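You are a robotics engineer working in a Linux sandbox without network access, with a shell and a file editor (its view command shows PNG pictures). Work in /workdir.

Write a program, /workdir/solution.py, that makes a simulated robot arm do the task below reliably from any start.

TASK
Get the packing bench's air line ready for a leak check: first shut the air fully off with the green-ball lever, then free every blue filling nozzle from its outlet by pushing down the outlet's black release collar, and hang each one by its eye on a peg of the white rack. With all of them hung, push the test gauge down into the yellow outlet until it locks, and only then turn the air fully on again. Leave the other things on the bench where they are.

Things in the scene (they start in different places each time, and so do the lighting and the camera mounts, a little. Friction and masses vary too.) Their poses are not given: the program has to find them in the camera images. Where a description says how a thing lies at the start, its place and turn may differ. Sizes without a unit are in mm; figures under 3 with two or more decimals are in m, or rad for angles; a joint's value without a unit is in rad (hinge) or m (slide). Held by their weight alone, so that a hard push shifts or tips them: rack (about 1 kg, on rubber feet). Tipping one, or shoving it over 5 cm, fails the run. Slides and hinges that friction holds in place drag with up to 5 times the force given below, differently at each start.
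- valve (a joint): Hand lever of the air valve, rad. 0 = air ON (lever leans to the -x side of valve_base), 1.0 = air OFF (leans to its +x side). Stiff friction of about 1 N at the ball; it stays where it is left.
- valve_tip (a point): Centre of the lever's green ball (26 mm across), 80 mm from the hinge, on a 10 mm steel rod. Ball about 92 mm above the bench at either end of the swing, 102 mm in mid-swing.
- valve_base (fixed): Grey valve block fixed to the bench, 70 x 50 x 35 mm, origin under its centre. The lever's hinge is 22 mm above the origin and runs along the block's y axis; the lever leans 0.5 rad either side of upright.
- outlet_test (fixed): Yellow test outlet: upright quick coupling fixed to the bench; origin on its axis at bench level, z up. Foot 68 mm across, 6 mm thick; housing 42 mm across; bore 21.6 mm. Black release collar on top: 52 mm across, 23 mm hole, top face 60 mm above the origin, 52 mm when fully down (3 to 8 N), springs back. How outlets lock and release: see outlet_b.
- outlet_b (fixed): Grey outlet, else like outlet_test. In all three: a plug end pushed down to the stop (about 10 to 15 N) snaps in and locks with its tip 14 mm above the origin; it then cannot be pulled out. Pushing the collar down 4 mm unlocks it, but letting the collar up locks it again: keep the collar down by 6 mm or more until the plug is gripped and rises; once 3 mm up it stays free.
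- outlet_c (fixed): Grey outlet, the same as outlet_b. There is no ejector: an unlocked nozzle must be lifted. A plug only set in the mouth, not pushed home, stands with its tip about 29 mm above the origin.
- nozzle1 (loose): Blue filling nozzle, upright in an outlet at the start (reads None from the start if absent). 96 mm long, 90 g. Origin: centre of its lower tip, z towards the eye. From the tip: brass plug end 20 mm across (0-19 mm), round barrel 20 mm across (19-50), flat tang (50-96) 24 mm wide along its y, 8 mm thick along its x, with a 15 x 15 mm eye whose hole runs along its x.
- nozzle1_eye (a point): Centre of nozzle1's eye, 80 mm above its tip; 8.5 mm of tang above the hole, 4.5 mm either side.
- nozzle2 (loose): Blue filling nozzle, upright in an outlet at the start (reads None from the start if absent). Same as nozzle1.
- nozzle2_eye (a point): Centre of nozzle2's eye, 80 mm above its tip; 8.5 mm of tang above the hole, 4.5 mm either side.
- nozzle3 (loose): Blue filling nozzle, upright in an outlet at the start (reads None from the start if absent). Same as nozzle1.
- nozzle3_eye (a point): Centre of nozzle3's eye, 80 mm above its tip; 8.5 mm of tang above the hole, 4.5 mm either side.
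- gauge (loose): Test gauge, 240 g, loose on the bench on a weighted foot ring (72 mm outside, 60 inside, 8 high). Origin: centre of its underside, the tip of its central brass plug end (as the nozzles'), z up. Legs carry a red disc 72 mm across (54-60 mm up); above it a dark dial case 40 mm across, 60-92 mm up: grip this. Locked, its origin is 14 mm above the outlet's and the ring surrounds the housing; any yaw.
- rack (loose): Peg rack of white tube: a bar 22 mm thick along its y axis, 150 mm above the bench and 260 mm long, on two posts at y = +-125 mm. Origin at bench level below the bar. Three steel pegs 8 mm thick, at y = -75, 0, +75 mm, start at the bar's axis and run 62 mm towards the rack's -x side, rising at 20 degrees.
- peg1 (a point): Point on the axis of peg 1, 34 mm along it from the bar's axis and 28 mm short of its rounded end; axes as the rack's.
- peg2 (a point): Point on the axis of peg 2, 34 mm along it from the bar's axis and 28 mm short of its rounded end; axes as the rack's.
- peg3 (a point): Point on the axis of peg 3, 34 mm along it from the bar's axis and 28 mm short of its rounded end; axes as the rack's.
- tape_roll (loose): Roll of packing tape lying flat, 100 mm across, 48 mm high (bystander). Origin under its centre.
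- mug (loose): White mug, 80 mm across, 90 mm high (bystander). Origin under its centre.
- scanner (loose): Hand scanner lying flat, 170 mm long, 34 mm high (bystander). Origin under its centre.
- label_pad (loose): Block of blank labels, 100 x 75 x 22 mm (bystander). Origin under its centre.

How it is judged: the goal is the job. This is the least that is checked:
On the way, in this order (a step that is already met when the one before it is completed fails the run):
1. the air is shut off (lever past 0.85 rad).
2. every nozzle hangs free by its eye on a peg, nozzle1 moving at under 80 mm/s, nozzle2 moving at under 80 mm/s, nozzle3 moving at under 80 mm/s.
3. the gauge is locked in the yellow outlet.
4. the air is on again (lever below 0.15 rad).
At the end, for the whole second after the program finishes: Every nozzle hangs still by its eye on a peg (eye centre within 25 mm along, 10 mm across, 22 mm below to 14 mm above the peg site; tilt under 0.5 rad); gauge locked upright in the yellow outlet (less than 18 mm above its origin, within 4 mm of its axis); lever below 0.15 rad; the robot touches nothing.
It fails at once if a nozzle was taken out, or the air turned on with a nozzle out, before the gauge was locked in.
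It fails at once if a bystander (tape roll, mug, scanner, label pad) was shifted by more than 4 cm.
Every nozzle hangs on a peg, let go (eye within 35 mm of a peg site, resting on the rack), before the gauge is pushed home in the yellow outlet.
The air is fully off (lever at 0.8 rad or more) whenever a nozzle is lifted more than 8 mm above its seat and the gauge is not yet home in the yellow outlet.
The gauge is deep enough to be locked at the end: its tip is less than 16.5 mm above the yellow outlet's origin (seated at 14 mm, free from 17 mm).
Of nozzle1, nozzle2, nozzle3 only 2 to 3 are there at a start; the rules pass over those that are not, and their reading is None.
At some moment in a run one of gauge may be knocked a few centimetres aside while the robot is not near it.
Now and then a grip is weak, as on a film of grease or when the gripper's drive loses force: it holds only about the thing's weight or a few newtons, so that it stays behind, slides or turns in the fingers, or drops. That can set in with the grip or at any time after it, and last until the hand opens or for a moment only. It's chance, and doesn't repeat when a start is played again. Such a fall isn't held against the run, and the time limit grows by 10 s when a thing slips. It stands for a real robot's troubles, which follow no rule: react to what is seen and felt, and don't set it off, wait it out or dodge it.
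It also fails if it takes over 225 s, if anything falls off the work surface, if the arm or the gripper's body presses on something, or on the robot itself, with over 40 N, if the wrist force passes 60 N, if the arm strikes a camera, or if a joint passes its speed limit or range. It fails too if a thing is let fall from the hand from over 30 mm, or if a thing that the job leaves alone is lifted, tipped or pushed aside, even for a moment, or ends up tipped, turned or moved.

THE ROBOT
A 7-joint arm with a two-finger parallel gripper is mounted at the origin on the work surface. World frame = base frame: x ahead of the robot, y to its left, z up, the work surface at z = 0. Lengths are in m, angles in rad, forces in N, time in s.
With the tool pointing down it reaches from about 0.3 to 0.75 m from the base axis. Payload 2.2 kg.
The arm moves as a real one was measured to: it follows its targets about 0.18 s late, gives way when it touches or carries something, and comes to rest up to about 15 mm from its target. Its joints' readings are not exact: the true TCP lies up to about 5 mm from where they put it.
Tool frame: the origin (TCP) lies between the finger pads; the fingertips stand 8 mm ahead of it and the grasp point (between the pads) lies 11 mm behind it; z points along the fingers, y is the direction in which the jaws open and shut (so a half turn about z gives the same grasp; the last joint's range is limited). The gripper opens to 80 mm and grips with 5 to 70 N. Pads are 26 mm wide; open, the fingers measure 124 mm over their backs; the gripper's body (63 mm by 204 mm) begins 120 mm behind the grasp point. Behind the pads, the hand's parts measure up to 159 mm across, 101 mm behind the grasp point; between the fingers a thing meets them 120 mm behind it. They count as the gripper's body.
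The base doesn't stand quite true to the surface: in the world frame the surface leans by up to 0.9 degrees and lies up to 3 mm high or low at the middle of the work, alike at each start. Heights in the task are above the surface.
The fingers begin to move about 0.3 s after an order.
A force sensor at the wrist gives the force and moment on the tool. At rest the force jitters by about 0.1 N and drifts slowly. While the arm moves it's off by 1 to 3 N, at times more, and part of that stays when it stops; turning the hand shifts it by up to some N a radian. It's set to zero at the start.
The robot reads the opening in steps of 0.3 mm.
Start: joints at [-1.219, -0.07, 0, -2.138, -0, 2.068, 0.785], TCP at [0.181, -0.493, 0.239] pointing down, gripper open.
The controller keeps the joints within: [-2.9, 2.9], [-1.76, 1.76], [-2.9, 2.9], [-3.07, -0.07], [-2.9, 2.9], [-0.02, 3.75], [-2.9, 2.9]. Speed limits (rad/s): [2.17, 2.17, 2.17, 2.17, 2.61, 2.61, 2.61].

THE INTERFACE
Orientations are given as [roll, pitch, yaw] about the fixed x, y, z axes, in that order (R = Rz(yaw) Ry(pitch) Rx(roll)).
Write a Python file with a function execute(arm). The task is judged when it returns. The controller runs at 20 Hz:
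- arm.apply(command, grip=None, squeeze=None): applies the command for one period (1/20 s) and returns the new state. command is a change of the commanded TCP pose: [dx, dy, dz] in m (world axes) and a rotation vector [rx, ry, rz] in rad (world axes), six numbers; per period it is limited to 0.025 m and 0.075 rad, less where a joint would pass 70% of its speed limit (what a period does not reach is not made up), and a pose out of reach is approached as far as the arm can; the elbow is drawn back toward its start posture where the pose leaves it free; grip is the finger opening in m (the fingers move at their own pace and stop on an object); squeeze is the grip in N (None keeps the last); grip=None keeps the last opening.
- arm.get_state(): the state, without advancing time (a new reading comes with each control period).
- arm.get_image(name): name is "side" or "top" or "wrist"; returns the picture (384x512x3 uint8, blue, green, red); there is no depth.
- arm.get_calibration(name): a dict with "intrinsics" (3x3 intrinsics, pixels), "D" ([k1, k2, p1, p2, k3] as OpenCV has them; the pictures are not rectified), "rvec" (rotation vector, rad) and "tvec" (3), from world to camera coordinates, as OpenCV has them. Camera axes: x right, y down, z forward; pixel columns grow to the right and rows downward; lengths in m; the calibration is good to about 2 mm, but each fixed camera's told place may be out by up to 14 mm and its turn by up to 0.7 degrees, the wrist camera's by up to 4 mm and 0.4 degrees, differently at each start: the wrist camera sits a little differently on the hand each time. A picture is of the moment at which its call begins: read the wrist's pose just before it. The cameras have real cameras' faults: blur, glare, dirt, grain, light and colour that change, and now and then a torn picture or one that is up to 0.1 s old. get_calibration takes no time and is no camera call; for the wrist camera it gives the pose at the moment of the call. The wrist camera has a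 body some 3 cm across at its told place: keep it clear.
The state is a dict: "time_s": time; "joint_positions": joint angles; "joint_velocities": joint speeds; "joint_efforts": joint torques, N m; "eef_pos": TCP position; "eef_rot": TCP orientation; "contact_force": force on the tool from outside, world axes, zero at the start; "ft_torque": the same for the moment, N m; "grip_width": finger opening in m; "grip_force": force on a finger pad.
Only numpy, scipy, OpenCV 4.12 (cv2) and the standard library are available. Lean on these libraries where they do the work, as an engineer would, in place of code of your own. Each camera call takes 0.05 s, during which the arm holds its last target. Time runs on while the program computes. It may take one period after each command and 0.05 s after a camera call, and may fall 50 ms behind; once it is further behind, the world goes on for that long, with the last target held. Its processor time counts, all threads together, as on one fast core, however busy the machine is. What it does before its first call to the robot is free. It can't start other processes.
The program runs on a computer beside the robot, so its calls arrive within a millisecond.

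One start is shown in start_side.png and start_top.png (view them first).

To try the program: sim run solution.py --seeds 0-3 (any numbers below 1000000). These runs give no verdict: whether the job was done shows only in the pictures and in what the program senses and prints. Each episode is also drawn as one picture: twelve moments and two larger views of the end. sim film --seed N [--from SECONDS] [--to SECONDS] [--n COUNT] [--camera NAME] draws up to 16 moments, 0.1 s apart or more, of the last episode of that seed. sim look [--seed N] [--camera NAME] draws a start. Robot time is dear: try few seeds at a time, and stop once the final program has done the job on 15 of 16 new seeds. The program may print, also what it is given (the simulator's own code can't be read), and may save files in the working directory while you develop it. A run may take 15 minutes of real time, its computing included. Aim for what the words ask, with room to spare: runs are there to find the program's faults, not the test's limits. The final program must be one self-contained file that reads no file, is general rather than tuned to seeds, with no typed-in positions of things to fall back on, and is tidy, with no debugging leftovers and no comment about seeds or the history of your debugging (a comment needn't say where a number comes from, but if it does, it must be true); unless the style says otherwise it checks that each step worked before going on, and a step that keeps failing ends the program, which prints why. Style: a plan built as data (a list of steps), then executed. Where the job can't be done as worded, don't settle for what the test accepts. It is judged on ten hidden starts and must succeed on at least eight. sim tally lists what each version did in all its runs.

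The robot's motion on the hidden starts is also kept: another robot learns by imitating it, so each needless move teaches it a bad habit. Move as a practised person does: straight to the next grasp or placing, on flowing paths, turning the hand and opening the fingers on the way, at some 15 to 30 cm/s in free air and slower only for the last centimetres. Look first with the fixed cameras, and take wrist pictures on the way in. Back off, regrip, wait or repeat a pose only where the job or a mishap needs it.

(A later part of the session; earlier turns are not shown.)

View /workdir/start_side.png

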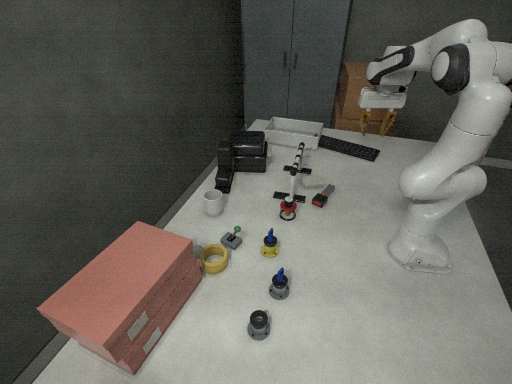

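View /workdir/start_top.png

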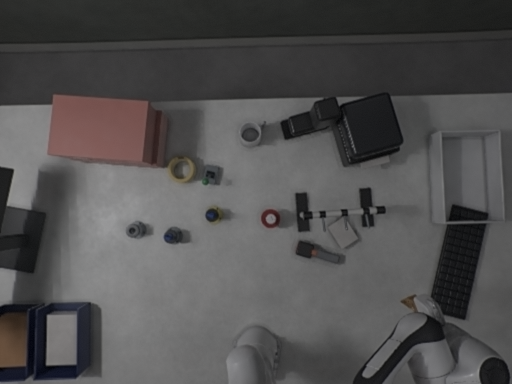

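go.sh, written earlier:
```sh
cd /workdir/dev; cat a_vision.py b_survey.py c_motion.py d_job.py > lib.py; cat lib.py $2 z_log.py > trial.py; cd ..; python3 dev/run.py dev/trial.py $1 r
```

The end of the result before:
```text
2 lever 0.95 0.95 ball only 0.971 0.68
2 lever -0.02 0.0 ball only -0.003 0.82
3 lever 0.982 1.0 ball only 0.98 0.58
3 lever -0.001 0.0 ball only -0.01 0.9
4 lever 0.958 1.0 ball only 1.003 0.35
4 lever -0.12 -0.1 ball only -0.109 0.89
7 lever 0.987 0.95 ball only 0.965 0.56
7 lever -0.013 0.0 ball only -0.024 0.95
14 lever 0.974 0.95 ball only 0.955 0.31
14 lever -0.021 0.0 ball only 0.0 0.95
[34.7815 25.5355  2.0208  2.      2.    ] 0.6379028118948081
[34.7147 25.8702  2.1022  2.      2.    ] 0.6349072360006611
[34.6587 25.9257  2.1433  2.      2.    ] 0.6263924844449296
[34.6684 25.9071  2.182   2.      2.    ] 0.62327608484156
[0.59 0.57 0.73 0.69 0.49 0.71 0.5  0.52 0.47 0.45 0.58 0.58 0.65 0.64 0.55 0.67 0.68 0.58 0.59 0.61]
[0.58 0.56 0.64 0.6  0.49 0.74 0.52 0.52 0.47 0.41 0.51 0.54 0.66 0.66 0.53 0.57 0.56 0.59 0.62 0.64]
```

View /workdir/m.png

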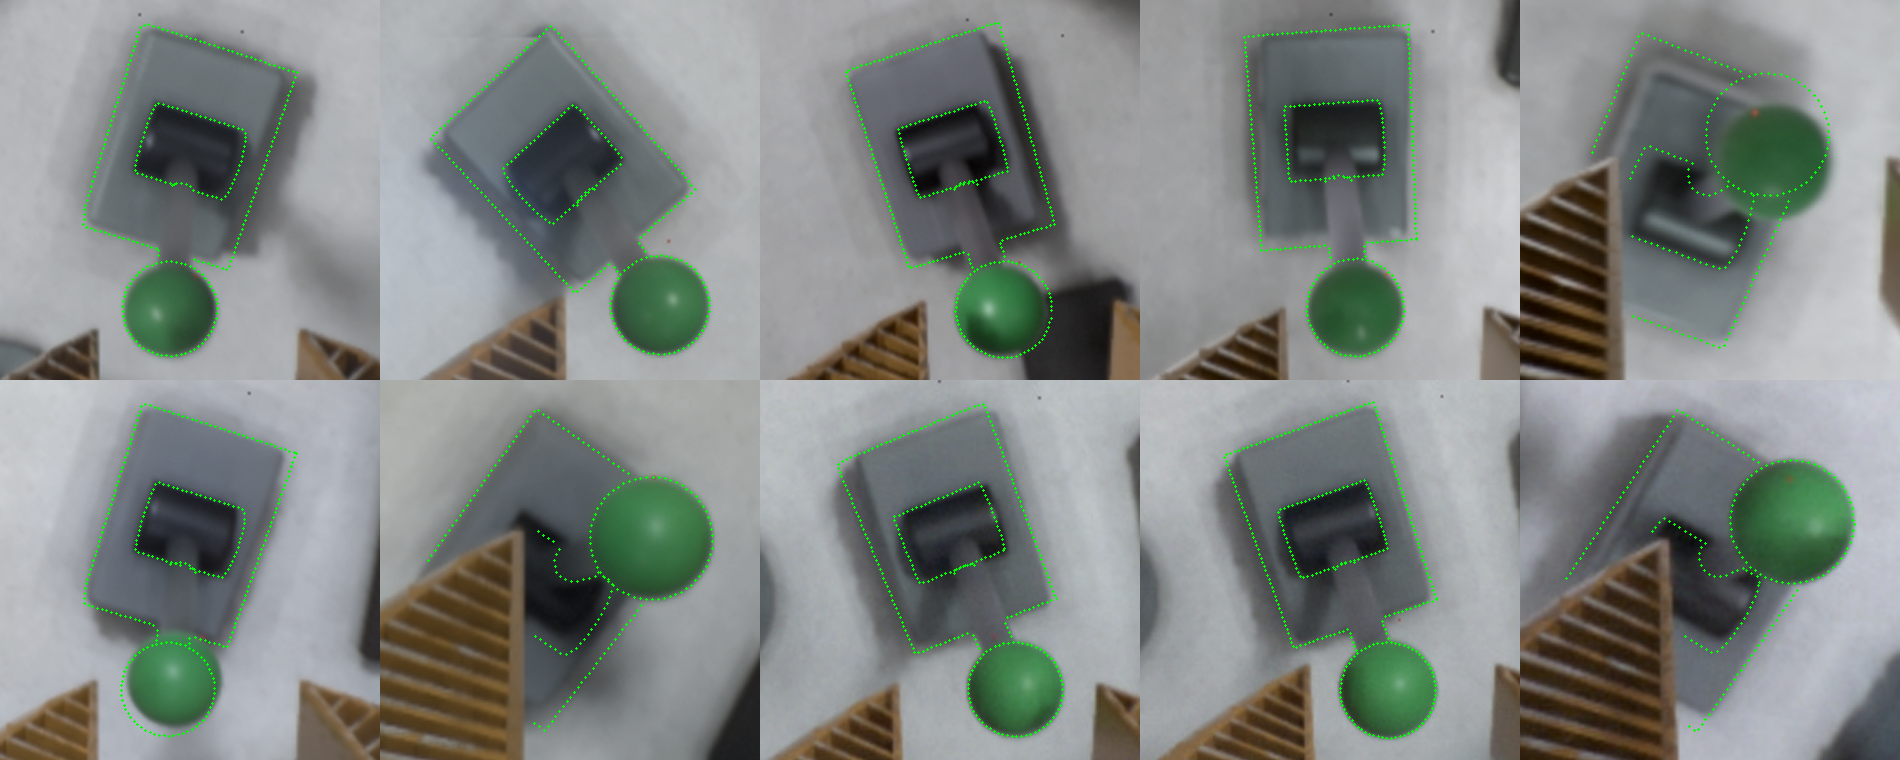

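```bash
cd /workdir/dev; wc -l *.py; cat a_vision.py b_survey.py
```

```bash
cd /workdir/dev; cat c_motion.py z_log.py go.sh
```

```bash
cd /workdir/dev; head -c 29000 d_job.py
```

```bash
cd /workdir/dev; tail -c +29001 d_job.py; cat t_valve.py u.py show.py sumr.py ed.py
```

```text
   328 a_vision.py
   160 b_survey.py
   228 c_motion.py
   860 d_job.py
     8 ed.py
    41 g1.py
    46 g2.py
    47 id.py
    24 inj1.py
  1571 lib.py
     7 probe0.py
    45 probe1.py
    10 run.py
    15 show.py
    14 sumr.py
    42 sur.py
    13 t_held.py
    18 t_plan.py
    33 t_servo.py
    25 t_survey.py
    25 t_valve.py
  1599 trial.py
    47 u.py
    28 z_log.py
  5234 total
from collections import deque, namedtuple
from copy import copy

import cv2
import numpy as np
from scipy.spatial.transform import Rotation

cv2.setNumThreads(1)

MM = 1e-3
EX, EY, EZ = np.eye(3)


class Failed(Exception):
    """A step did not work; the message says why."""


# ---------------------------------------------------------------- geometry

def rot(vector):
    return cv2.Rodrigues(np.asarray(vector, float))[0]


def rotvec(matrix):
    return Rotation.from_matrix(matrix).as_rotvec()


def norm(vector):
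    return float(np.linalg.norm(vector))


def wrap(angle, period):
    return (angle + period / 2) % period - period / 2


def hand_down(yaw, lean=0.0):
    """Tool pointing down, its x axis at `yaw`, the wrist leaning towards that axis."""
    return rot(EZ * yaw) @ rot(EY * lean) @ np.diag([1.0, -1.0, -1.0])


# ------------------------------------------------------------ shape models
# A shape is a list of convex parts: (corner points, colour relative to the bench).

BENCH, WHITE, GREY, STEEL, BLACK = ((v, v, v) for v in (1.0, 1.05, 0.62, 0.6, 0.25))
BLUE, GREEN, RED = (0.65, 0.28, 0.18), (0.35, 0.7, 0.3), (0.27, 0.27, 0.8)
YELLOW, BROWN, BRASS = (0.3, 0.85, 1.0), (0.25, 0.42, 0.6), (0.3, 0.55, 0.7)


def rod(a, b, radius, sides=24):
    a, b = np.array(a, float), np.array(b, float)
    u, v = np.linalg.svd([b - a])[2][1:]
    t = np.arange(sides) * 2 * np.pi / sides
    ring = radius * (np.outer(np.cos(t), u) + np.outer(np.sin(t), v))
    return np.vstack([a + ring, b + ring]) * MM


def disc(radius, z0, z1):
    return rod((0, 0, z0), (0, 0, z1), radius)


def box(xs, ys, zs):
    return np.array([(x, y, z) for x in xs for y in ys for z in zs], float) * MM


def ball(centre, radius, count=200):
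    k = np.arange(count) + 0.5
    z, t = 1 - 2 * k / count, k * np.pi * (3 - 5 ** 0.5)
    r = np.sqrt(1 - z * z)
    return (np.array(centre) + radius * np.c_[r * np.cos(t), r * np.sin(t), z]) * MM


def placed(parts, position, rotation):
    return [(points @ rotation.T + position, colour) for points, colour in parts]


def standing(parts):
    """Model of an upright thing, with the parameters x, y, z, yaw."""
    return lambda p: placed(parts, p[:3], rot(EZ * p[3]))


PEG_YS = (75, 0, -75)
PEG_SLOPE = np.radians(20)
PEG_AXIS = np.array([-np.cos(PEG_SLOPE), 0, np.sin(PEG_SLOPE)])


def peg_point(y, along):
    """Point on a peg's axis in the rack's frame, in mm."""
    return np.array([0, y, 150]) + along * PEG_AXIS


def lying_frame(p):
    """Axes of a thing on its side; p[3:] are the heading of its z axis, its roll about it, and its pitch."""
    return rot(EZ * p[3]) @ rot(EY * (np.pi / 2 + p[5])) @ rot(EZ * p[4])


def rack_shape():
    parts = []
    for y in PEG_YS:
        peg = [rod(peg_point(y, 12), peg_point(y, 58), 4, 12), ball(peg_point(y, 58), 4, 40)]
        parts += [(rod((0, y - 11, 150), (0, y + 11, 150), 12.5), BLACK), (np.vstack(peg), STEEL)]
    for s in (-1, 1):
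        parts += [(rod((0, s * a, 150), (0, s * b, 150), r), colour) for a, b, r, colour in
                  ((11, 64, 11, WHITE), (86, 110, 11, WHITE), (110, 140, 14, BLACK))]
        parts += [(box((-63, 88), (s * 104, s * 146), (0, 11)), BLACK),
                  (rod((0, s * 125, 11), (0, s * 125, 136), 11, 12), WHITE)]
    return parts


def outlet_shape(colour):
    return [(disc(33.8, 0, 6), colour), (disc(21, 6, 56), colour), (disc(25.7, 56.5, 60), BLACK)]


def ball_centre(angle):
    """Centre of the lever's ball in the valve's frame, in mm."""
    return np.array([80 * np.sin(angle - 0.5), 0, 22 + 80 * np.cos(angle - 0.5)])


def valve_model(p):
    """Parameters: x, y, z, yaw, lever angle."""
    lever = placed(LEVER, EZ * 22 * MM, rot(EY * (p[4] - 0.5)))
    return standing(VALVE_BLOCK + lever)(p)


def finger_shape(opening):
    """The two fingers in the tool frame, as the wrist camera sees them."""
    shift = EY * opening / 2
    return [(FINGER + shift, BROWN), ((FINGER + shift) * (1, -1, 1), BROWN)]


RACK = rack_shape()
VALVE_BLOCK = [(box((-35, 35), (-25, 25), (0, 35)), GREY), (rod((0, -15, 34.5), (0, 15, 34.5), 12), BLACK)]
LEVER = [(rod((0, 0, 28), (0, 0, 68), 5, 12), STEEL), (ball((0, 0, 80), 13), GREEN)]
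GAUGE = [(disc(35.5, 54, 60), RED), (disc(20, 60, 92), BLACK), (disc(17.8, 92, 92.5), WHITE)]
GAUGE_FOOT = [(disc(9, 3, 54), BRASS)] + [(box((30, 36), (-9, 9), (0, 8)) @ rot(EZ * k * np.pi / 6), BLACK)
                                          for k in range(12)]
TANG = [(box((-4, 4), ys, zs), BLUE) for ys, zs in (((-12, 12), (50, 72.5)), ((-12, 12), (87.5, 96)),
                                                    ((-12, -7.5), (72.5, 87.5)), ((7.5, 12), (72.5, 87.5)))]
BARREL = [(disc(10, 19, 50), BLUE), (disc(6.5, 11, 19), BRASS), (np.vstack([disc(10, 8, 11), disc(4, 0, 8)]), BRASS)]
SEATED_NOZZLE = [(disc(10, 60, 64), BLUE), (box((-4, 4), (-12, 12), (64, 110)), BLUE)]
FINGER = np.array([(x, 0.2 + y, 8.3 - back) for back in range(0, 106, 15) for x in (-14.4, 10.4)
                   for y in (0, 1.4 + 0.61 * back - 0.00248 * back ** 2)]) * MM


# ------------------------------------------------------------------ vision

# Colour differences count for more than differences of brightness, which shadows also make.
COLOUR_METRIC = np.float32(np.eye(3) - 0.8 / 3)


def colour_features(image):
    b, g, r = cv2.split(image)
    return {"dark": 1 - (b + g + r) / 3, "black": 1 - np.maximum(g, r), "blue": b - np.maximum(g, r),
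            "green": g - np.maximum(b, r), "red": r - g - np.abs(g - b), "yellow": np.minimum(g, r) - b}


class View:
    """A picture, white-balanced on the bench, and the camera that took it."""

    def __init__(self, image, calibration, rotation, centre, blind=()):
        bench = np.median(image[::8, ::8].reshape(-1, 3), axis=0)
        self.image = cv2.multiply(image, (*(1 / np.maximum(bench, 8)), 0), dtype=cv2.CV_32F)
        self.K, self.D = calibration["intrinsics"], calibration["D"]
        self.R, self.centre = rotation, centre
        self.blind, self.backdrop = list(blind), []     # known parts before and behind what is looked for

    def project(self, points):
        c = (points - self.centre) @ self.R
        xy = np.clip(c[:, :2] / np.maximum(c[:, 2:], 0.02), -1.5, 1.5)
        r2 = (xy * xy).sum(1, keepdims=True)
        return xy * (1 + r2 * (self.D[0] + r2 * self.D[1])) * self.K.diagonal()[:2] + self.K[:2, 2]

    def colour_at(self, colour, points):
        return colour_features(self.sample(self.project(points)[None]))[colour][0]

    def patches(self, colour, height, known=()):
        """Centres, on a level plane, of the largest patches of a colour that the `known` parts don't explain."""
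        amount = colour_features(cv2.GaussianBlur(self.image, (5, 5), 0))[colour]
        mask = (amount > 0.13) & (self.silhouette(self.blind + list(known), 4) == 0)
        _, _, stats, centres = cv2.connectedComponentsWithStats(np.uint8(mask))
        places = []
        for k in np.argsort(-stats[1:, cv2.CC_STAT_AREA])[:4] + 1:
            if stats[k, cv2.CC_STAT_AREA] > 100:
                ray = self.R @ np.r_[cv2.undistortPoints(centres[k][None, None], self.K, self.D)[0, 0], 1]
                places.append(self.centre + ray * (height - self.centre[2]) / ray[2])
        return places

    def silhouette(self, parts, margin):
        """A picture that is 1 within `margin` pixels of the parts, and 0 elsewhere."""
        mask = np.zeros(self.image.shape[:2], np.uint8)
        for points, _ in parts:
            cv2.fillConvexPoly(mask, cv2.convexHull(np.int32(self.project(points) * 16)), 1, shift=4)
        return np.float32(cv2.dilate(mask, np.ones((2 * margin + 1,) * 2)))

    def sample(self, pixels, image=None):
        return cv2.remap(self.image if image is None else image, pixels.astype(np.float32), None,
                         cv2.INTER_LINEAR, borderMode=cv2.BORDER_REPLICATE)


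def corners(parts):
    return np.vstack([points for points, _ in parts])


class Outline:
    """Points along the visible edges of a shape, with the colour step expected across each."""

    def __init__(self, view, parts):
        height, width = view.image.shape[:2]
        seen = list(parts) + view.backdrop
        layers = seen + view.blind
        pixels = view.project(corners(layers))
        starts = np.cumsum([0] + [len(points) for points, _ in layers])
        hulls = [s + cv2.convexHull(pixels[s:e].astype(np.float32), returnPoints=False)[:, 0]
                 for s, e in zip(starts, starts[1:])]
        depth = [norm(points.mean(0) - view.centre) for points, _ in parts]
        depth += [np.inf] * len(view.backdrop) + [0] * len(view.blind)
        label = np.zeros((height, width), np.uint8)
        for k in np.argsort(depth)[::-1]:
            polygon = np.int32(pixels[hulls[k]] * 16)
            cv2.fillConvexPoly(label, polygon, int(k) + 1, shift=4)
            if k >= len(seen):
                cv2.polylines(label, [polygon], True, int(k) + 1, 3, shift=4)

        hulls = hulls[:len(parts)]
        a, b = np.concatenate(hulls), np.concatenate([np.roll(h, -1) for h in hulls])
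        owner = np.repeat(np.arange(len(hulls)) + 1, [len(h) for h in hulls])
        side = pixels[b] - pixels[a]
        length = np.linalg.norm(side, axis=1) + 1e-9
        ends = np.cumsum(length)
        along = np.arange(0, ends[-1], max(2.0, ends[-1] / 450))
        k = np.searchsorted(ends, along)
        share = 1 - (ends[k] - along) / length[k]
        at = pixels[a[k]] + share[:, None] * side[k]
        normal = np.c_[side[k, 1], -side[k, 0]] / length[k, None]

        def label_at(points):
            u, v = np.clip(np.rint(points), 0, (width - 1, height - 1)).astype(int).T
            return label[v, u]

        inner, outer = label_at(at - 1.6 * normal), label_at(at + 1.6 * normal)
        colours = np.array([BENCH] + [colour for _, colour in layers])
        step = colours[outer] - colours[inner]
        weighed = step @ COLOUR_METRIC
        contrast = np.sqrt((step * weighed).sum(1))
        keep = ((inner == owner[k]) & (outer <= len(seen)) & (contrast > 0.1)
                & (at > 3).all(1) & (at < (width - 4, height - 4)).all(1))
        self.a, self.b, self.share = a[k][keep], b[k][keep], share[keep, None]
        self.at, self.normal, self.owner = at[keep], normal[keep], owner[k][keep] - 1
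        self.step = (weighed[keep] / contrast[keep, None]).astype(np.float32)
        self.view, self.count = view, int(keep.sum())

    def moved(self, parts):
        """Where the same points lie in the picture when the shape has moved."""
        pixels = self.view.project(corners(parts))
        return pixels[self.a] + self.share * (pixels[self.b] - pixels[self.a])

    def edges(self, reach):
        """Distance along each normal to the best edge within `reach` pixels, and its strength."""
        t = np.arange(-reach - 1.5, reach + 1.6, 0.5)
        rays = self.view.sample(self.at[:, None] + t[:, None] * self.normal[:, None])
        change, t = rays[:, 4:] - rays[:, :-4], t[2:-2]
        any_edge = np.sqrt(np.einsum("nmc,nmc->nm", change @ COLOUR_METRIC, change))
        slope = np.maximum(np.einsum("nmc,nc->nm", change, self.step), 0) * 0.6 + any_edge * 0.4
        k = np.argmax((slope * np.exp(-0.5 * (t / reach) ** 2))[:, 1:-1], axis=1) + 1
        before, peak, after = (slope[np.arange(self.count), k + d] for d in (-1, 0, 1))
        bend = np.minimum(before - 2 * peak + after, -1e-6)
        shift = t[k] + 0.5 * np.clip(0.5 * (before - after) / bend, -1, 1)
        peak = np.maximum(peak, 0)
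        return shift, peak ** 2 / (peak ** 2 + 0.03 ** 2)

    def support(self, reach=2.5):
        """Share of the outline that lies on an edge of the picture."""
        if self.count < 10:
            return 0.0
        shift, strength = self.edges(reach)
        return float(np.mean(strength / (1 + (shift / (0.5 * reach)) ** 4)))

    def best_shift(self, reach):
        """The shift in pixels that lays the outline on the most edges."""
        steps = np.arange(-reach, reach + 1, 2.0)
        shifts = np.stack(np.meshgrid(steps, steps), -1).reshape(-1, 2)
        k = slice(None, None, self.count // 70 + 1)
        smooth = cv2.GaussianBlur(self.view.image, (5, 5), 1.0)
        outside, inside = (self.view.sample((self.at[k] + d * self.normal[k])[:, None] + shifts, smooth)
                           for d in (1.8, -1.8))
        slope = np.einsum("nmc,nc->nm", outside - inside, self.step[k])
        return shifts[np.argmax((slope / (np.abs(slope) + 0.08)).sum(0))]


def fit(view, model, guess, sigma, search=0.0, reaches=(5, 3, 2)):
    """Fit model(parameters) to the edges of a view; returns the parameters and their support.

    `sigma` says how far each parameter may be from `guess` (0: held fixed). With `search`,
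    the first two parameters, x and y, are first looked for within that many metres.
    """
    guess, sigma = np.array(guess, float), np.array(sigma, float)
    p, free = guess.copy(), np.flatnonzero(sigma)
    for reach in ((None,) if search else ()) + tuple(reaches):
        outline = Outline(view, model(p))
        if outline.count < 10:
            return guess, 0.0
        base = outline.moved(model(p))
        motion = np.stack([(outline.moved(model(p + 1e-4 * np.eye(len(p))[k])) - base) / 1e-4
                           for k in ((0, 1) if reach is None else free)], -1)
        if reach is None:
            mean = motion.mean(0)
            p[:2] += np.linalg.solve(mean, outline.best_shift(search * np.linalg.norm(mean, 2)))
            guess[:2] = p[:2]
            continue
        jacobian = np.einsum("nc,nck->nk", outline.normal, motion)
        shift, strength = outline.edges(reach)
        prior, change = 1 / sigma[free] ** 2, np.zeros(len(free))
        for _ in range(4):
            weight = strength / (1 + ((shift - jacobian @ change) / (0.35 * reach)) ** 2) ** 2
            change = np.linalg.solve((jacobian.T * weight) @ jacobian + np.diag(prior),
                                     jacobian.T @ (weight * shift) + prior * (guess - p)[free])
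        p[free] += change
    return p, Outline(view, model(p)).support()


def best_fit(view, model, guesses, sigma, tries=2):
    """Fit from the few guesses that agree best with the view."""
    ranked = sorted(guesses, key=lambda guess: -Outline(view, model(guess)).support(5))
    return max((fit(view, model, guess, sigma) for guess in ranked[:tries]), key=lambda result: result[1])


def camera_pose(calibration):
    rotation = rot(calibration["rvec"]).T
    return rotation, -rotation @ np.asarray(calibration["tvec"], float)


# ------------------------------------------- survey with the fixed cameras

CELL = 4 * MM
GRID = np.stack(np.meshgrid(np.arange(0.2, 0.9, CELL), np.arange(-0.62, 0.62, CELL), indexing="ij"), -1)
IN_REACH = np.abs(np.linalg.norm(GRID, axis=2) - 0.55) < 0.27


def fixed_view(arm, name, frames=3):
    pictures = np.sort([arm.get_image(name) for _ in range(frames)], axis=0)
    calibration = arm.get_calibration(name)
    return View(pictures[frames // 2], calibration, *camera_pose(calibration))


class BenchMap:
    """A fixed camera's colour features, laid out on the bench grid at any height."""

    def __init__(self, view):
        self.view, self.pixels = view, {}
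        small = cv2.resize(view.image, None, fx=0.25, fy=0.25, interpolation=cv2.INTER_AREA)
        bench = cv2.medianBlur(np.uint8(np.clip(small * 100, 0, 255)), 17).astype(np.float32) / 100
        bench = cv2.resize(cv2.GaussianBlur(bench, (5, 5), 0), view.image.shape[1::-1])
        self.features = colour_features(cv2.GaussianBlur(view.image, (3, 3), 0.6) / np.maximum(bench, 0.2))

    def at(self, feature, height):
        if height not in self.pixels:
            points = np.dstack([GRID, np.full(GRID.shape[:2], height * MM)])
            self.pixels[height] = self.view.project(points.reshape(-1, 3)).reshape(GRID.shape)
        return self.view.sample(self.pixels[height], self.features[feature])

    def ring(self, feature, height, inner, outer):
        """Mean of a feature over a ring round each cell."""
        return cv2.filter2D(self.at(feature, height), -1, ring_kernel(inner, outer))

    def spot(self, feature, height, inner, outer):
        """How far a feature within a ring stands out from what is round it."""
        around = cv2.filter2D(np.maximum(self.at(feature, height), 0), -1, ring_kernel(outer + 10, outer + 26))
        return np.maximum(self.ring(feature, height, inner, outer) - 2 * around, 0)


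def ring_kernel(inner, outer):
    n = int(outer * MM / CELL)
    r = np.hypot(*np.mgrid[-n:n + 1, -n:n + 1]) * CELL / MM
    kernel = np.float32((r >= inner) & (r <= outer))
    return kernel / kernel.sum()


def peak(score, avoid=(), clearance=0.06):
    """Place and value of the best cell that is in reach and away from the places in `avoid`."""
    allowed = IN_REACH.copy()
    for place in avoid:
        allowed &= np.linalg.norm(GRID - place[:2], axis=2) > clearance
    cell = np.unravel_index(np.argmax(np.where(allowed, score, -np.inf)), score.shape)
    return GRID[cell].copy(), float(score[cell])


def thing_scores(bench):
    collar = np.maximum(bench.ring("black", 58, 12, 24) - bench.ring("black", 58, 44, 56), 0)
    yellow = bench.ring("yellow", 10, 18, 34) - 2 * np.maximum(bench.ring("yellow", 30, 46, 70), 0)
    return {"ball": bench.spot("green", 92, 0, 11), "gauge": bench.spot("red", 58, 22, 34),
            "nozzle": bench.spot("blue", 88, 0, 11) * np.minimum(4 * collar, 1),
            "yellow": np.sqrt(np.maximum(yellow, 0) * collar)}


def combined_scores(top, side):
    """Scores of both cameras added, the side camera's shifted to agree with the top camera's."""
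    upper, lateral = thing_scores(top), thing_scores(side)
    n = 14
    match = sum(cv2.matchTemplate(np.pad(lateral[k] * IN_REACH, n), upper[k] * IN_REACH, cv2.TM_CCORR_NORMED)
                for k in upper)
    shift = n - np.array(np.unravel_index(np.argmax(match), match.shape))
    return {k: upper[k] + np.minimum(cv2.dilate(np.roll(lateral[k], shift, (0, 1)), np.ones((3, 3))),
                                     0.03 + 4 * upper[k]) for k in upper}


def find_rack(top):
    """Match the black feet and the black and white bands of the bar, at every likely turn."""
    feet, bar = top.at("dark", 10), top.at("dark", 155)
    cells = np.mgrid[-46:47, -46:47].transpose(1, 2, 0) * CELL / MM
    best = (-np.inf, None)
    for yaw in np.arange(-0.6, 0.61, 0.15):
        x, y = (cells @ rot(EZ * yaw)[:2, :2]).transpose(2, 0, 1)
        y = np.abs(y)
        foot = (np.abs(x - 12) < 75) & (np.abs(y - 125) < 20)
        near_foot = (np.abs(x - 12) < 95) & (np.abs(y - 125) < 42) & ~foot
        on_bar = (np.abs(x) < 10) & (y < 140)
        band = on_bar & ((y < 11) | (np.abs(y - 75) < 11) | (y > 110))
        score = sum(cv2.filter2D(layer, -1, np.float32(dark / dark.sum() - light / light.sum()))
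                    for layer, dark, light in ((feet, foot, near_foot), (bar, band, on_bar & ~band)))
        place, value = peak(score)
        best = max(best, (value, (*place, 0, yaw)))
    return fit(top.view, standing(RACK), best[1], (0.01, 0.01, 0, 0.1), reaches=(2, 2))[0]


def find_yellow(top, score):
    """The yellow outlet is the peak that best has an outlet's outline; the tape roll is yellow too."""
    places, values = [], []
    for _ in range(3):
        place, value = peak(score, places)
        support = fit(top.view, standing(outlet_shape(YELLOW)), (*place, 0, 0), (0.01, 0.01, 0, 0), 0.01, (2, 2))[1]
        places.append(place)
        values.append(value * support ** 2)
    log('yellow', v=np.array(values) * 1000)
    return places[np.argmax(values)], max(values)


def clear_spot(top, near, allowed):
    """The place near `near`, among the `allowed` cells, where the bench looks emptiest."""
    dark = cv2.GaussianBlur(top.at("dark", 20), (0, 0), 1.0)
    busy = np.hypot(cv2.Sobel(dark, -1, 0, 1), cv2.Sobel(dark, -1, 1, 0)) + np.maximum(dark - 0.25, 0)
    busy = cv2.dilate(busy, np.uint8(ring_kernel(0, 62) > 0))
    return peak(np.where(allowed, -busy - 0.6 * np.linalg.norm(GRID - near[:2], axis=2), -np.inf))[0]


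def mug_under(top, rack):
    """Place of the mug if it stands under the rack's bar: a circle of its size, less what the rack hides."""
    cells = np.mgrid[-130:131:2, -130:131:2].transpose(1, 2, 0)
    points = np.dstack([cells, np.full(cells.shape[:2], 88)]) * MM @ rot(EZ * rack[3]).T + rack[:3]
    pixels = top.view.project(points.reshape(-1, 3)).reshape(cells.shape)
    dark = top.view.sample(pixels, top.features["dark"])
    hidden = top.view.sample(pixels, top.view.silhouette(standing(RACK)(rack), 1))
    gx, gy = cv2.Sobel(dark, -1, 0, 1), cv2.Sobel(dark, -1, 1, 0)
    weight = (1 - hidden) / (gx * gx + gy * gy + 0.12 ** 2)
    x, y = np.mgrid[-42:43:2, -42:43:2]
    rim = (np.abs(np.hypot(x, y) - 37) < 5) / (x * x + y * y + 1)
    score = (cv2.filter2D((gx * gx - gy * gy) * weight, -1, rim * (x * x - y * y))
             + cv2.filter2D(4 * gx * gy * weight, -1, rim * x * y))
    score /= cv2.filter2D(1 - hidden, -1, np.float32(rim > 0)) + 100
    score[np.abs(cells).max(2) > 72] = 0
    cell = np.unravel_index(np.argmax(score), score.shape)
    return points[cell] if score[cell] > 0.42 else None


TANG_YAWS = np.arange(18) * np.pi / 18


def tang_evidence(view, place):
    """How well a seated nozzle at each of TANG_YAWS explains the blue in a view (0 for the best)."""
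    stub = view.project(SEATED_NOZZLE[0][0] + place)
    tangs = [view.project(corners(standing(SEATED_NOZZLE[1:])((*place, yaw)))) for yaw in TANG_YAWS]
    low, high = np.min(tangs, (0, 1)) - 4, np.max(tangs, (0, 1)) + 4
    if (low < 0).any() or (high > view.image.shape[1::-1]).any():
        return np.zeros(len(TANG_YAWS))
    zoom = 40 / max(high - low)

    def mask(outlines):
        canvas = np.zeros((46, 46), np.uint8)
        for outline in outlines:
            cv2.fillConvexPoly(canvas, cv2.convexHull(np.int32(((outline - low) * zoom + 3) * 16)), 1, shift=4)
        return np.float32(canvas)

    visible = 1 - cv2.dilate(mask([view.project(points) for points, _ in view.blind]), np.ones((3, 3)))
    share = 1 - np.sum(mask(tangs) * (1 - visible)) / mask(tangs).sum()
    b, g, r = cv2.split(view.sample(low + (np.dstack(np.meshgrid(np.arange(46), np.arange(46))) - 3) / zoom))
    blue = np.maximum(b - (g + r) / 2, 0)
    blue = np.minimum(blue, 0.6 * blue.max()) * visible
    templates = [cv2.GaussianBlur(mask([stub, tang]), (0, 0), zoom) * visible for tang in tangs]
    score = np.array([cv2.matchTemplate(blue, t[3:-3, 3:-3], cv2.TM_CCOEFF_NORMED).max() for t in templates])
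    return (score - score.max()) * share ** 4 * min(1, 1 / zoom)
```

```text


# ------------------------------------------------------------------ motion

DT = 0.05
FAST, BRISK, SLOW = 0.26, 0.15, 0.055      # m/s
TURN_RATE = 1.0                            # rad/s
LINKS = ((0, 0.333, 0), (0, 0, -1), (0, 0.316, 1), (0.0825, 0, 1), (-0.0825, 0.384, -1), (0, 0, 1), (0.088, 0, 1))
FLANGE, TCP = 0.107, 0.3043
JOINT_RANGE = np.array([[-2.9, -1.76, -2.9, -3.07, -2.9, -0.02, -2.9], [2.9, 1.76, 2.9, -0.5, 2.9, 3.75, 2.9]])
JOINT_SPEED = np.array([2.17] * 4 + [2.61] * 3)
# The arm behaves as springs and dampers at the joints and at the flange, with dry friction in the joints.
JOINT_SPRING, FLANGE_SPRING = np.diag([40, 30, 50, 25, 35, 25, 10]), np.diag([400] * 3 + [15] * 3)
JOINT_DAMPER, FLANGE_DAMPER = np.diag([4, 6, 5, 5, 3, 2, 1]), np.diag([37] * 3 + [2] * 3)
JOINT_FRICTION = np.array([0.6, 1.05, 0.7, 1.3, 1.1, 0.5, 0.55])
MOVING_MASS = 4.5
BUMP = 25                                  # N
TRIM_LIMIT = np.array([0.004] * 3 + [0.012] * 3)
SMOOTHING = np.convolve(np.ones(6) / 6, np.ones(3) / 3)


def kinematics(joints):
    """The TCP's pose, and the Jacobians of the TCP and of the flange."""
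    frame, axes, origins = np.eye(4), [], []
    for (a, d, twist), q in zip(LINKS, joints):
        c, s, ca = np.cos(q), np.sin(q), 1 - abs(twist)
        frame = frame @ np.array([[c, -s, 0, a], [s * ca, c * ca, -twist, -d * twist],
                                  [s * twist, c * twist, ca, d * ca], [0, 0, 0, 1]])
        axes.append(frame[:3, 2])
        origins.append(frame[:3, 3])
    axes, origins = np.array(axes), np.array(origins)
    tcp, flange = (origins[-1] + reach * axes[-1] for reach in (TCP, FLANGE))
    return ((tcp, frame[:3, :3] @ rot(-EZ * np.pi / 4)),
            *(np.vstack([np.cross(axes, point - origins).T, axes.T]) for point in (tcp, flange)))


def bearing(vector):
    return np.arctan2(vector[1], vector[0])


def heading(pose):
    """The hand's yaw, counted so that equal headings need the same angle of the last joint."""
    middle = bearing(pose[0]) + np.pi / 4
    return middle + wrap(bearing(pose[1][:, 1]) + np.pi / 2 - middle, 2 * np.pi)


def reachable(pose, wrist_out=0.2):
    """Whether the arm, with its elbow up, reaches a pose with its joints clear of their limits."""
    azimuth = bearing(pose[0])
    joints, moving = np.array([azimuth, 0.2, 0, -2.2, 0, 2.4, np.pi / 4 + azimuth - heading(pose)]), [0, 1, 3, 4, 5, 6]
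    for _ in range(25):
        at, jacobian, _ = kinematics(joints)
        way = gap(pose, at)
        if norm(way) < 2 * MM:
            # With the wrist near the base's axis, the elbow would swing round.
            wrist = 0.327 * np.sin(joints[1] + 0.255) + 0.393 * np.sin(joints[1] - joints[3] - 0.212)
            return wrist > wrist_out and np.all((joints > JOINT_RANGE[0] + 0.08) & (joints < JOINT_RANGE[1] - 0.08))
        change = np.linalg.lstsq(jacobian[:, moving], way, rcond=None)[0]
        joints[moving] += change / max(1, norm(change) / 0.4)
    return False


def gap(a, b):
    """Shift and turn that lead from pose b to pose a; a pose is a position and a rotation."""
    return np.r_[a[0] - b[0], rotvec(a[1] @ b[1].T)]


def shifted(pose, change):
    return pose[0] + change[:3], rot(change[3:]) @ pose[1]


def on_the_way(start, end, share, position):
    """A pose at `position`, turned that share of the way from one pose to another."""
    yaws = heading(start), heading(end)
    level = [rot(-EZ * yaw) @ pose[1] for yaw, pose in zip(yaws, (start, end))]
    tilt = rot(share * rotvec(level[1] @ level[0].T))
    return position, rot(EZ * (yaws[0] + share * (yaws[1] - yaws[0]))) @ tilt @ level[0]


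class Hand:
    """Leads the TCP along smoothed paths and makes up for the arm's lag and friction.

    The `aim` runs along straight lines; the `path` is the aim with its corners rounded.
    """

    def __init__(self, arm):
        self.arm = arm
        self.read()
        self.sent = (self.p, self.R)
        self.forces, self.force_zero = deque([np.zeros(3)], 7), np.zeros(3)
        self.clock = self.opening = self.squeeze = None
        self.load = 0.0
        self.relax()

    def read(self):
        state = self.arm.get_state()
        self.p, self.R = np.array(state["eef_pos"]), Rotation.from_euler("xyz", state["eef_rot"]).as_matrix()
        self.state, self.time, self.width = state, state["time_s"], state["grip_width"]

    def relax(self):
        """Take the present pose as the one to hold, and stop pushing."""
        self.aim = (self.p, self.R)
        self.trail, self.path = deque([self.aim] * len(SMOOTHING), len(SMOOTHING)), deque([self.aim] * 4, 4)
        self.trim, self.velocity, self.push_limit = np.zeros(6), np.zeros(3), None

    @property
    def force(self):
        return np.mean(list(self.forces)[-2:], axis=0) - self.force_zero

    def zero_force(self):
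        self.force_zero = np.median(self.forces, axis=0)

    def fingers(self, opening, squeeze=None):
        self.opening, self.squeeze = opening, squeeze

    def step(self, goal=None, speed=FAST):
        """Run one period towards the pose `goal`; True once the aim is there."""
        self.read()
        _, self.jacobian, self.flange = kinematics(self.state["joint_positions"])
        self.inverse, self.twist = np.linalg.pinv(self.jacobian), self.jacobian @ self.state["joint_velocities"]
        self.velocity = self.twist[:3]
        # The controller uses part of the joints' speed to draw a displaced elbow back.
        self.rates = JOINT_SPEED * np.interp(abs(self.state["joint_positions"][2]), (0.4, 1.2), (0.66, 0.42))
        periods = 1 if self.clock is None else int(np.clip(round((self.time - self.clock) / DT), 1, 2))
        self.clock, there = self.time, True
        for _ in range(periods):
            if goal is not None:
                way, turn = gap(goal, self.aim), heading(goal) - heading(self.aim)
                if abs(turn) > 2.4:
                    way[3:] = EZ * turn     # the way round that the last joint allows
                share = DT / max(norm(way[:3]) / speed, norm(way[3:]) / TURN_RATE,
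                                 np.max(np.abs(self.inverse @ way) / (0.64 * self.rates)), DT)
                self.aim, there = shifted(self.aim, share * way), share == 1
            self.trail.append(self.aim)
            position, rotation = (np.tensordot(SMOOTHING, part, 1) for part in zip(*self.trail))
            u, _, vt = np.linalg.svd(rotation)
            self.path.append((position, u @ vt))
        self.servo()
        self.read()
        self.forces.append(self.state["contact_force"])
        if norm(self.force) > BUMP + (self.push_limit or 0):
            self.relax()
            raise Failed("the hand ran into something")
        return there

    def servo(self):
        jacobian, flange = self.jacobian, self.flange
        inverse = self.inverse
        give = jacobian @ np.linalg.inv(JOINT_SPRING + flange.T @ FLANGE_SPRING @ flange)
        ahead, behind = gap(self.path[3], self.path[2]) / DT, gap(self.path[2], self.path[1]) / DT
        lag = gap(self.path[0], (self.p, self.R))
        error = (lag + 0.065 * (gap(self.path[1], self.path[0]) / DT - self.twist)) * (1, 1, 1, 0.5, 0.5, 0.5)
        offset = np.zeros(6)
        if self.push_limit is not None and lag[2] < 0:
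            # Held back from below: limit the push, and cancel the sideways force that the springs add.
            yielding = give @ jacobian[2]
            offset = -np.clip(self.force[2], 0, self.push_limit) * yielding
            offset[2] = max(1.7 * lag[2], -self.push_limit * yielding[2]) - lag[2]
            error[2] = 0
        trim = self.trim * (1 - norm(ahead[:3])) + 1.2 * DT * error
        self.trim = np.clip(trim, -TRIM_LIMIT, TRIM_LIMIT)
        if norm(self.force) < 4:
            # An error that stays in free air comes from commands that the controller cut short.
            self.sent = shifted(self.sent, self.trim - trim)
        rates = inverse @ (ahead + behind) / 2
        sliding = np.tanh(rates / 0.015)
        sliding += (1 - np.abs(sliding)) * np.tanh(inverse @ error / 0.003)
        torque = (JOINT_FRICTION * sliding + (JOINT_DAMPER + flange.T @ FLANGE_DAMPER @ flange) @ rates
                  + jacobian[:3].T @ (EZ * self.load + MOVING_MASS * (ahead - behind)[:3] / DT))
        offset += self.trim + 0.65 * error + give @ torque
        change = gap(shifted(self.path[2], offset), self.sent)
        change /= max(1, norm(change[:3]) / 0.0245, norm(change[3:]) / 0.074,
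                      np.max(np.abs(inverse @ change) / (self.rates * DT)))
        self.sent = shifted(self.sent, change)
        self.arm.apply(change, grip=self.opening, squeeze=self.squeeze)

    def move(self, goal, speed, watch=None):
        """Lead the aim to goal(), which may change on the way. The hand follows a moment later,
        so that moves flow into one another. True if watch() cut the move short."""
        while True:
            there = self.step(goal(), speed)
            if watch and watch():
                return True
            if there:
                return False

    def hold(self, done, timeout, goal=None, watch=None):
        """Keep the aim (at goal(), if given) until done(); False if that takes too long."""
        end = self.time + timeout
        while not done():
            if self.time > end:
                return False
            self.step(goal and goal(), SLOW)
            if watch and watch():
                return False
        return True

    def off_aim(self):
        return norm(self.aim[0] - self.p)

    def settle(self, tolerance, goal=None, watch=None, timeout=1.2):
        return self.hold(lambda: self.off_aim() < tolerance, timeout, goal, watch)

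    def press(self, goal, force):
        """Go slowly down to goal() until something holds the hand up with `force`; False if nothing does."""
        def stopped():
            return self.force[2] > force and norm(self.velocity) < 0.02
        self.zero_force()
        self.push_limit = force + 3
        return self.move(goal, SLOW, stopped) or self.hold(stopped, 1.2)

    def close(self, squeeze):
        """Shut the fingers, and return their opening once they have stopped."""
        self.fingers(0.0, squeeze)
        start, widths = self.width, deque([self.width] * 3, 3)

        def stopped():
            widths.append(self.width)
            return self.width < start - 2 * MM and np.ptp(widths) < 0.4 * MM
        self.hold(stopped, 1.6)
        return self.width

    def open(self, opening):
        """Open the fingers, and return as soon as they have let go."""
        loose = min(self.width + 3 * MM, opening - MM)
        self.fingers(opening)
        self.load = 0.0
        self.hold(lambda: self.width > loose, 1.0)

import pickle, zlib, time as _time, traceback
LOG=[];REC={'S':[],'I':[]};ARM=[None]
def log(name,**k):
    e={'name':name,'t':ARM[0].get_state()['time_s'],'img':len(REC['I'])-1}
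    v=k.pop('view',None);m=k.pop('model',None)
    if v is not None: e['cam']=(v.R,v.centre,v.blind);e['bd']=v.backdrop;e['K']=v.K[0,0]
    if m is not None: e['parts']=m(k['p'])
    e.update(k);LOG.append(e)
class Proxy:
    def __init__(s,a): s.a=a
    def get_state(s): return s.a.get_state()
    def get_calibration(s,n): return s.a.get_calibration(n)
    def apply(s,c,**k):
        st=s.a.apply(c,**k);h=HAND[0];REC['S'].append(dict(st,cmd=np.array(c),ref=h.path[1][0],aim=h.aim[0],sent=h.sent[0],grip=k.get('grip')));return st
    def get_image(s,n):
        st=s.a.get_state();c=s.a.get_calibration(n);im=s.a.get_image(n);REC['I'].append((n,st,c,im));return im
HAND=[None];_hi=Hand.__init__
def _h(s,a): HAND[0]=s;_hi(s,a)
Hand.__init__=_h
_execute=execute
def execute(arm):
    ARM[0]=arm
    try: _execute(Proxy(arm))
    except Exception: print(traceback.format_exc())
    k='%08x'%zlib.crc32(REC['I'][0][3].tobytes())
    REC['I']=[(*i[:3],cv2.imencode('.jpg',i[3],[cv2.IMWRITE_JPEG_QUALITY,97,cv2.IMWRITE_JPEG_SAMPLING_FACTOR,cv2.IMWRITE_JPEG_SAMPLING_FACTOR_444])[1]) for i in REC['I']]
    pickle.dump((REC['S'],REC['I'],LOG),open('/workdir/data/tmp_%s.pkl'%k,'wb')); print('ID',k)
cd /workdir/dev; cat a_vision.py b_survey.py c_motion.py d_job.py > lib.py; cat lib.py $2 z_log.py > trial.py; cd ..; python3 dev/run.py dev/trial.py $1 r
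```

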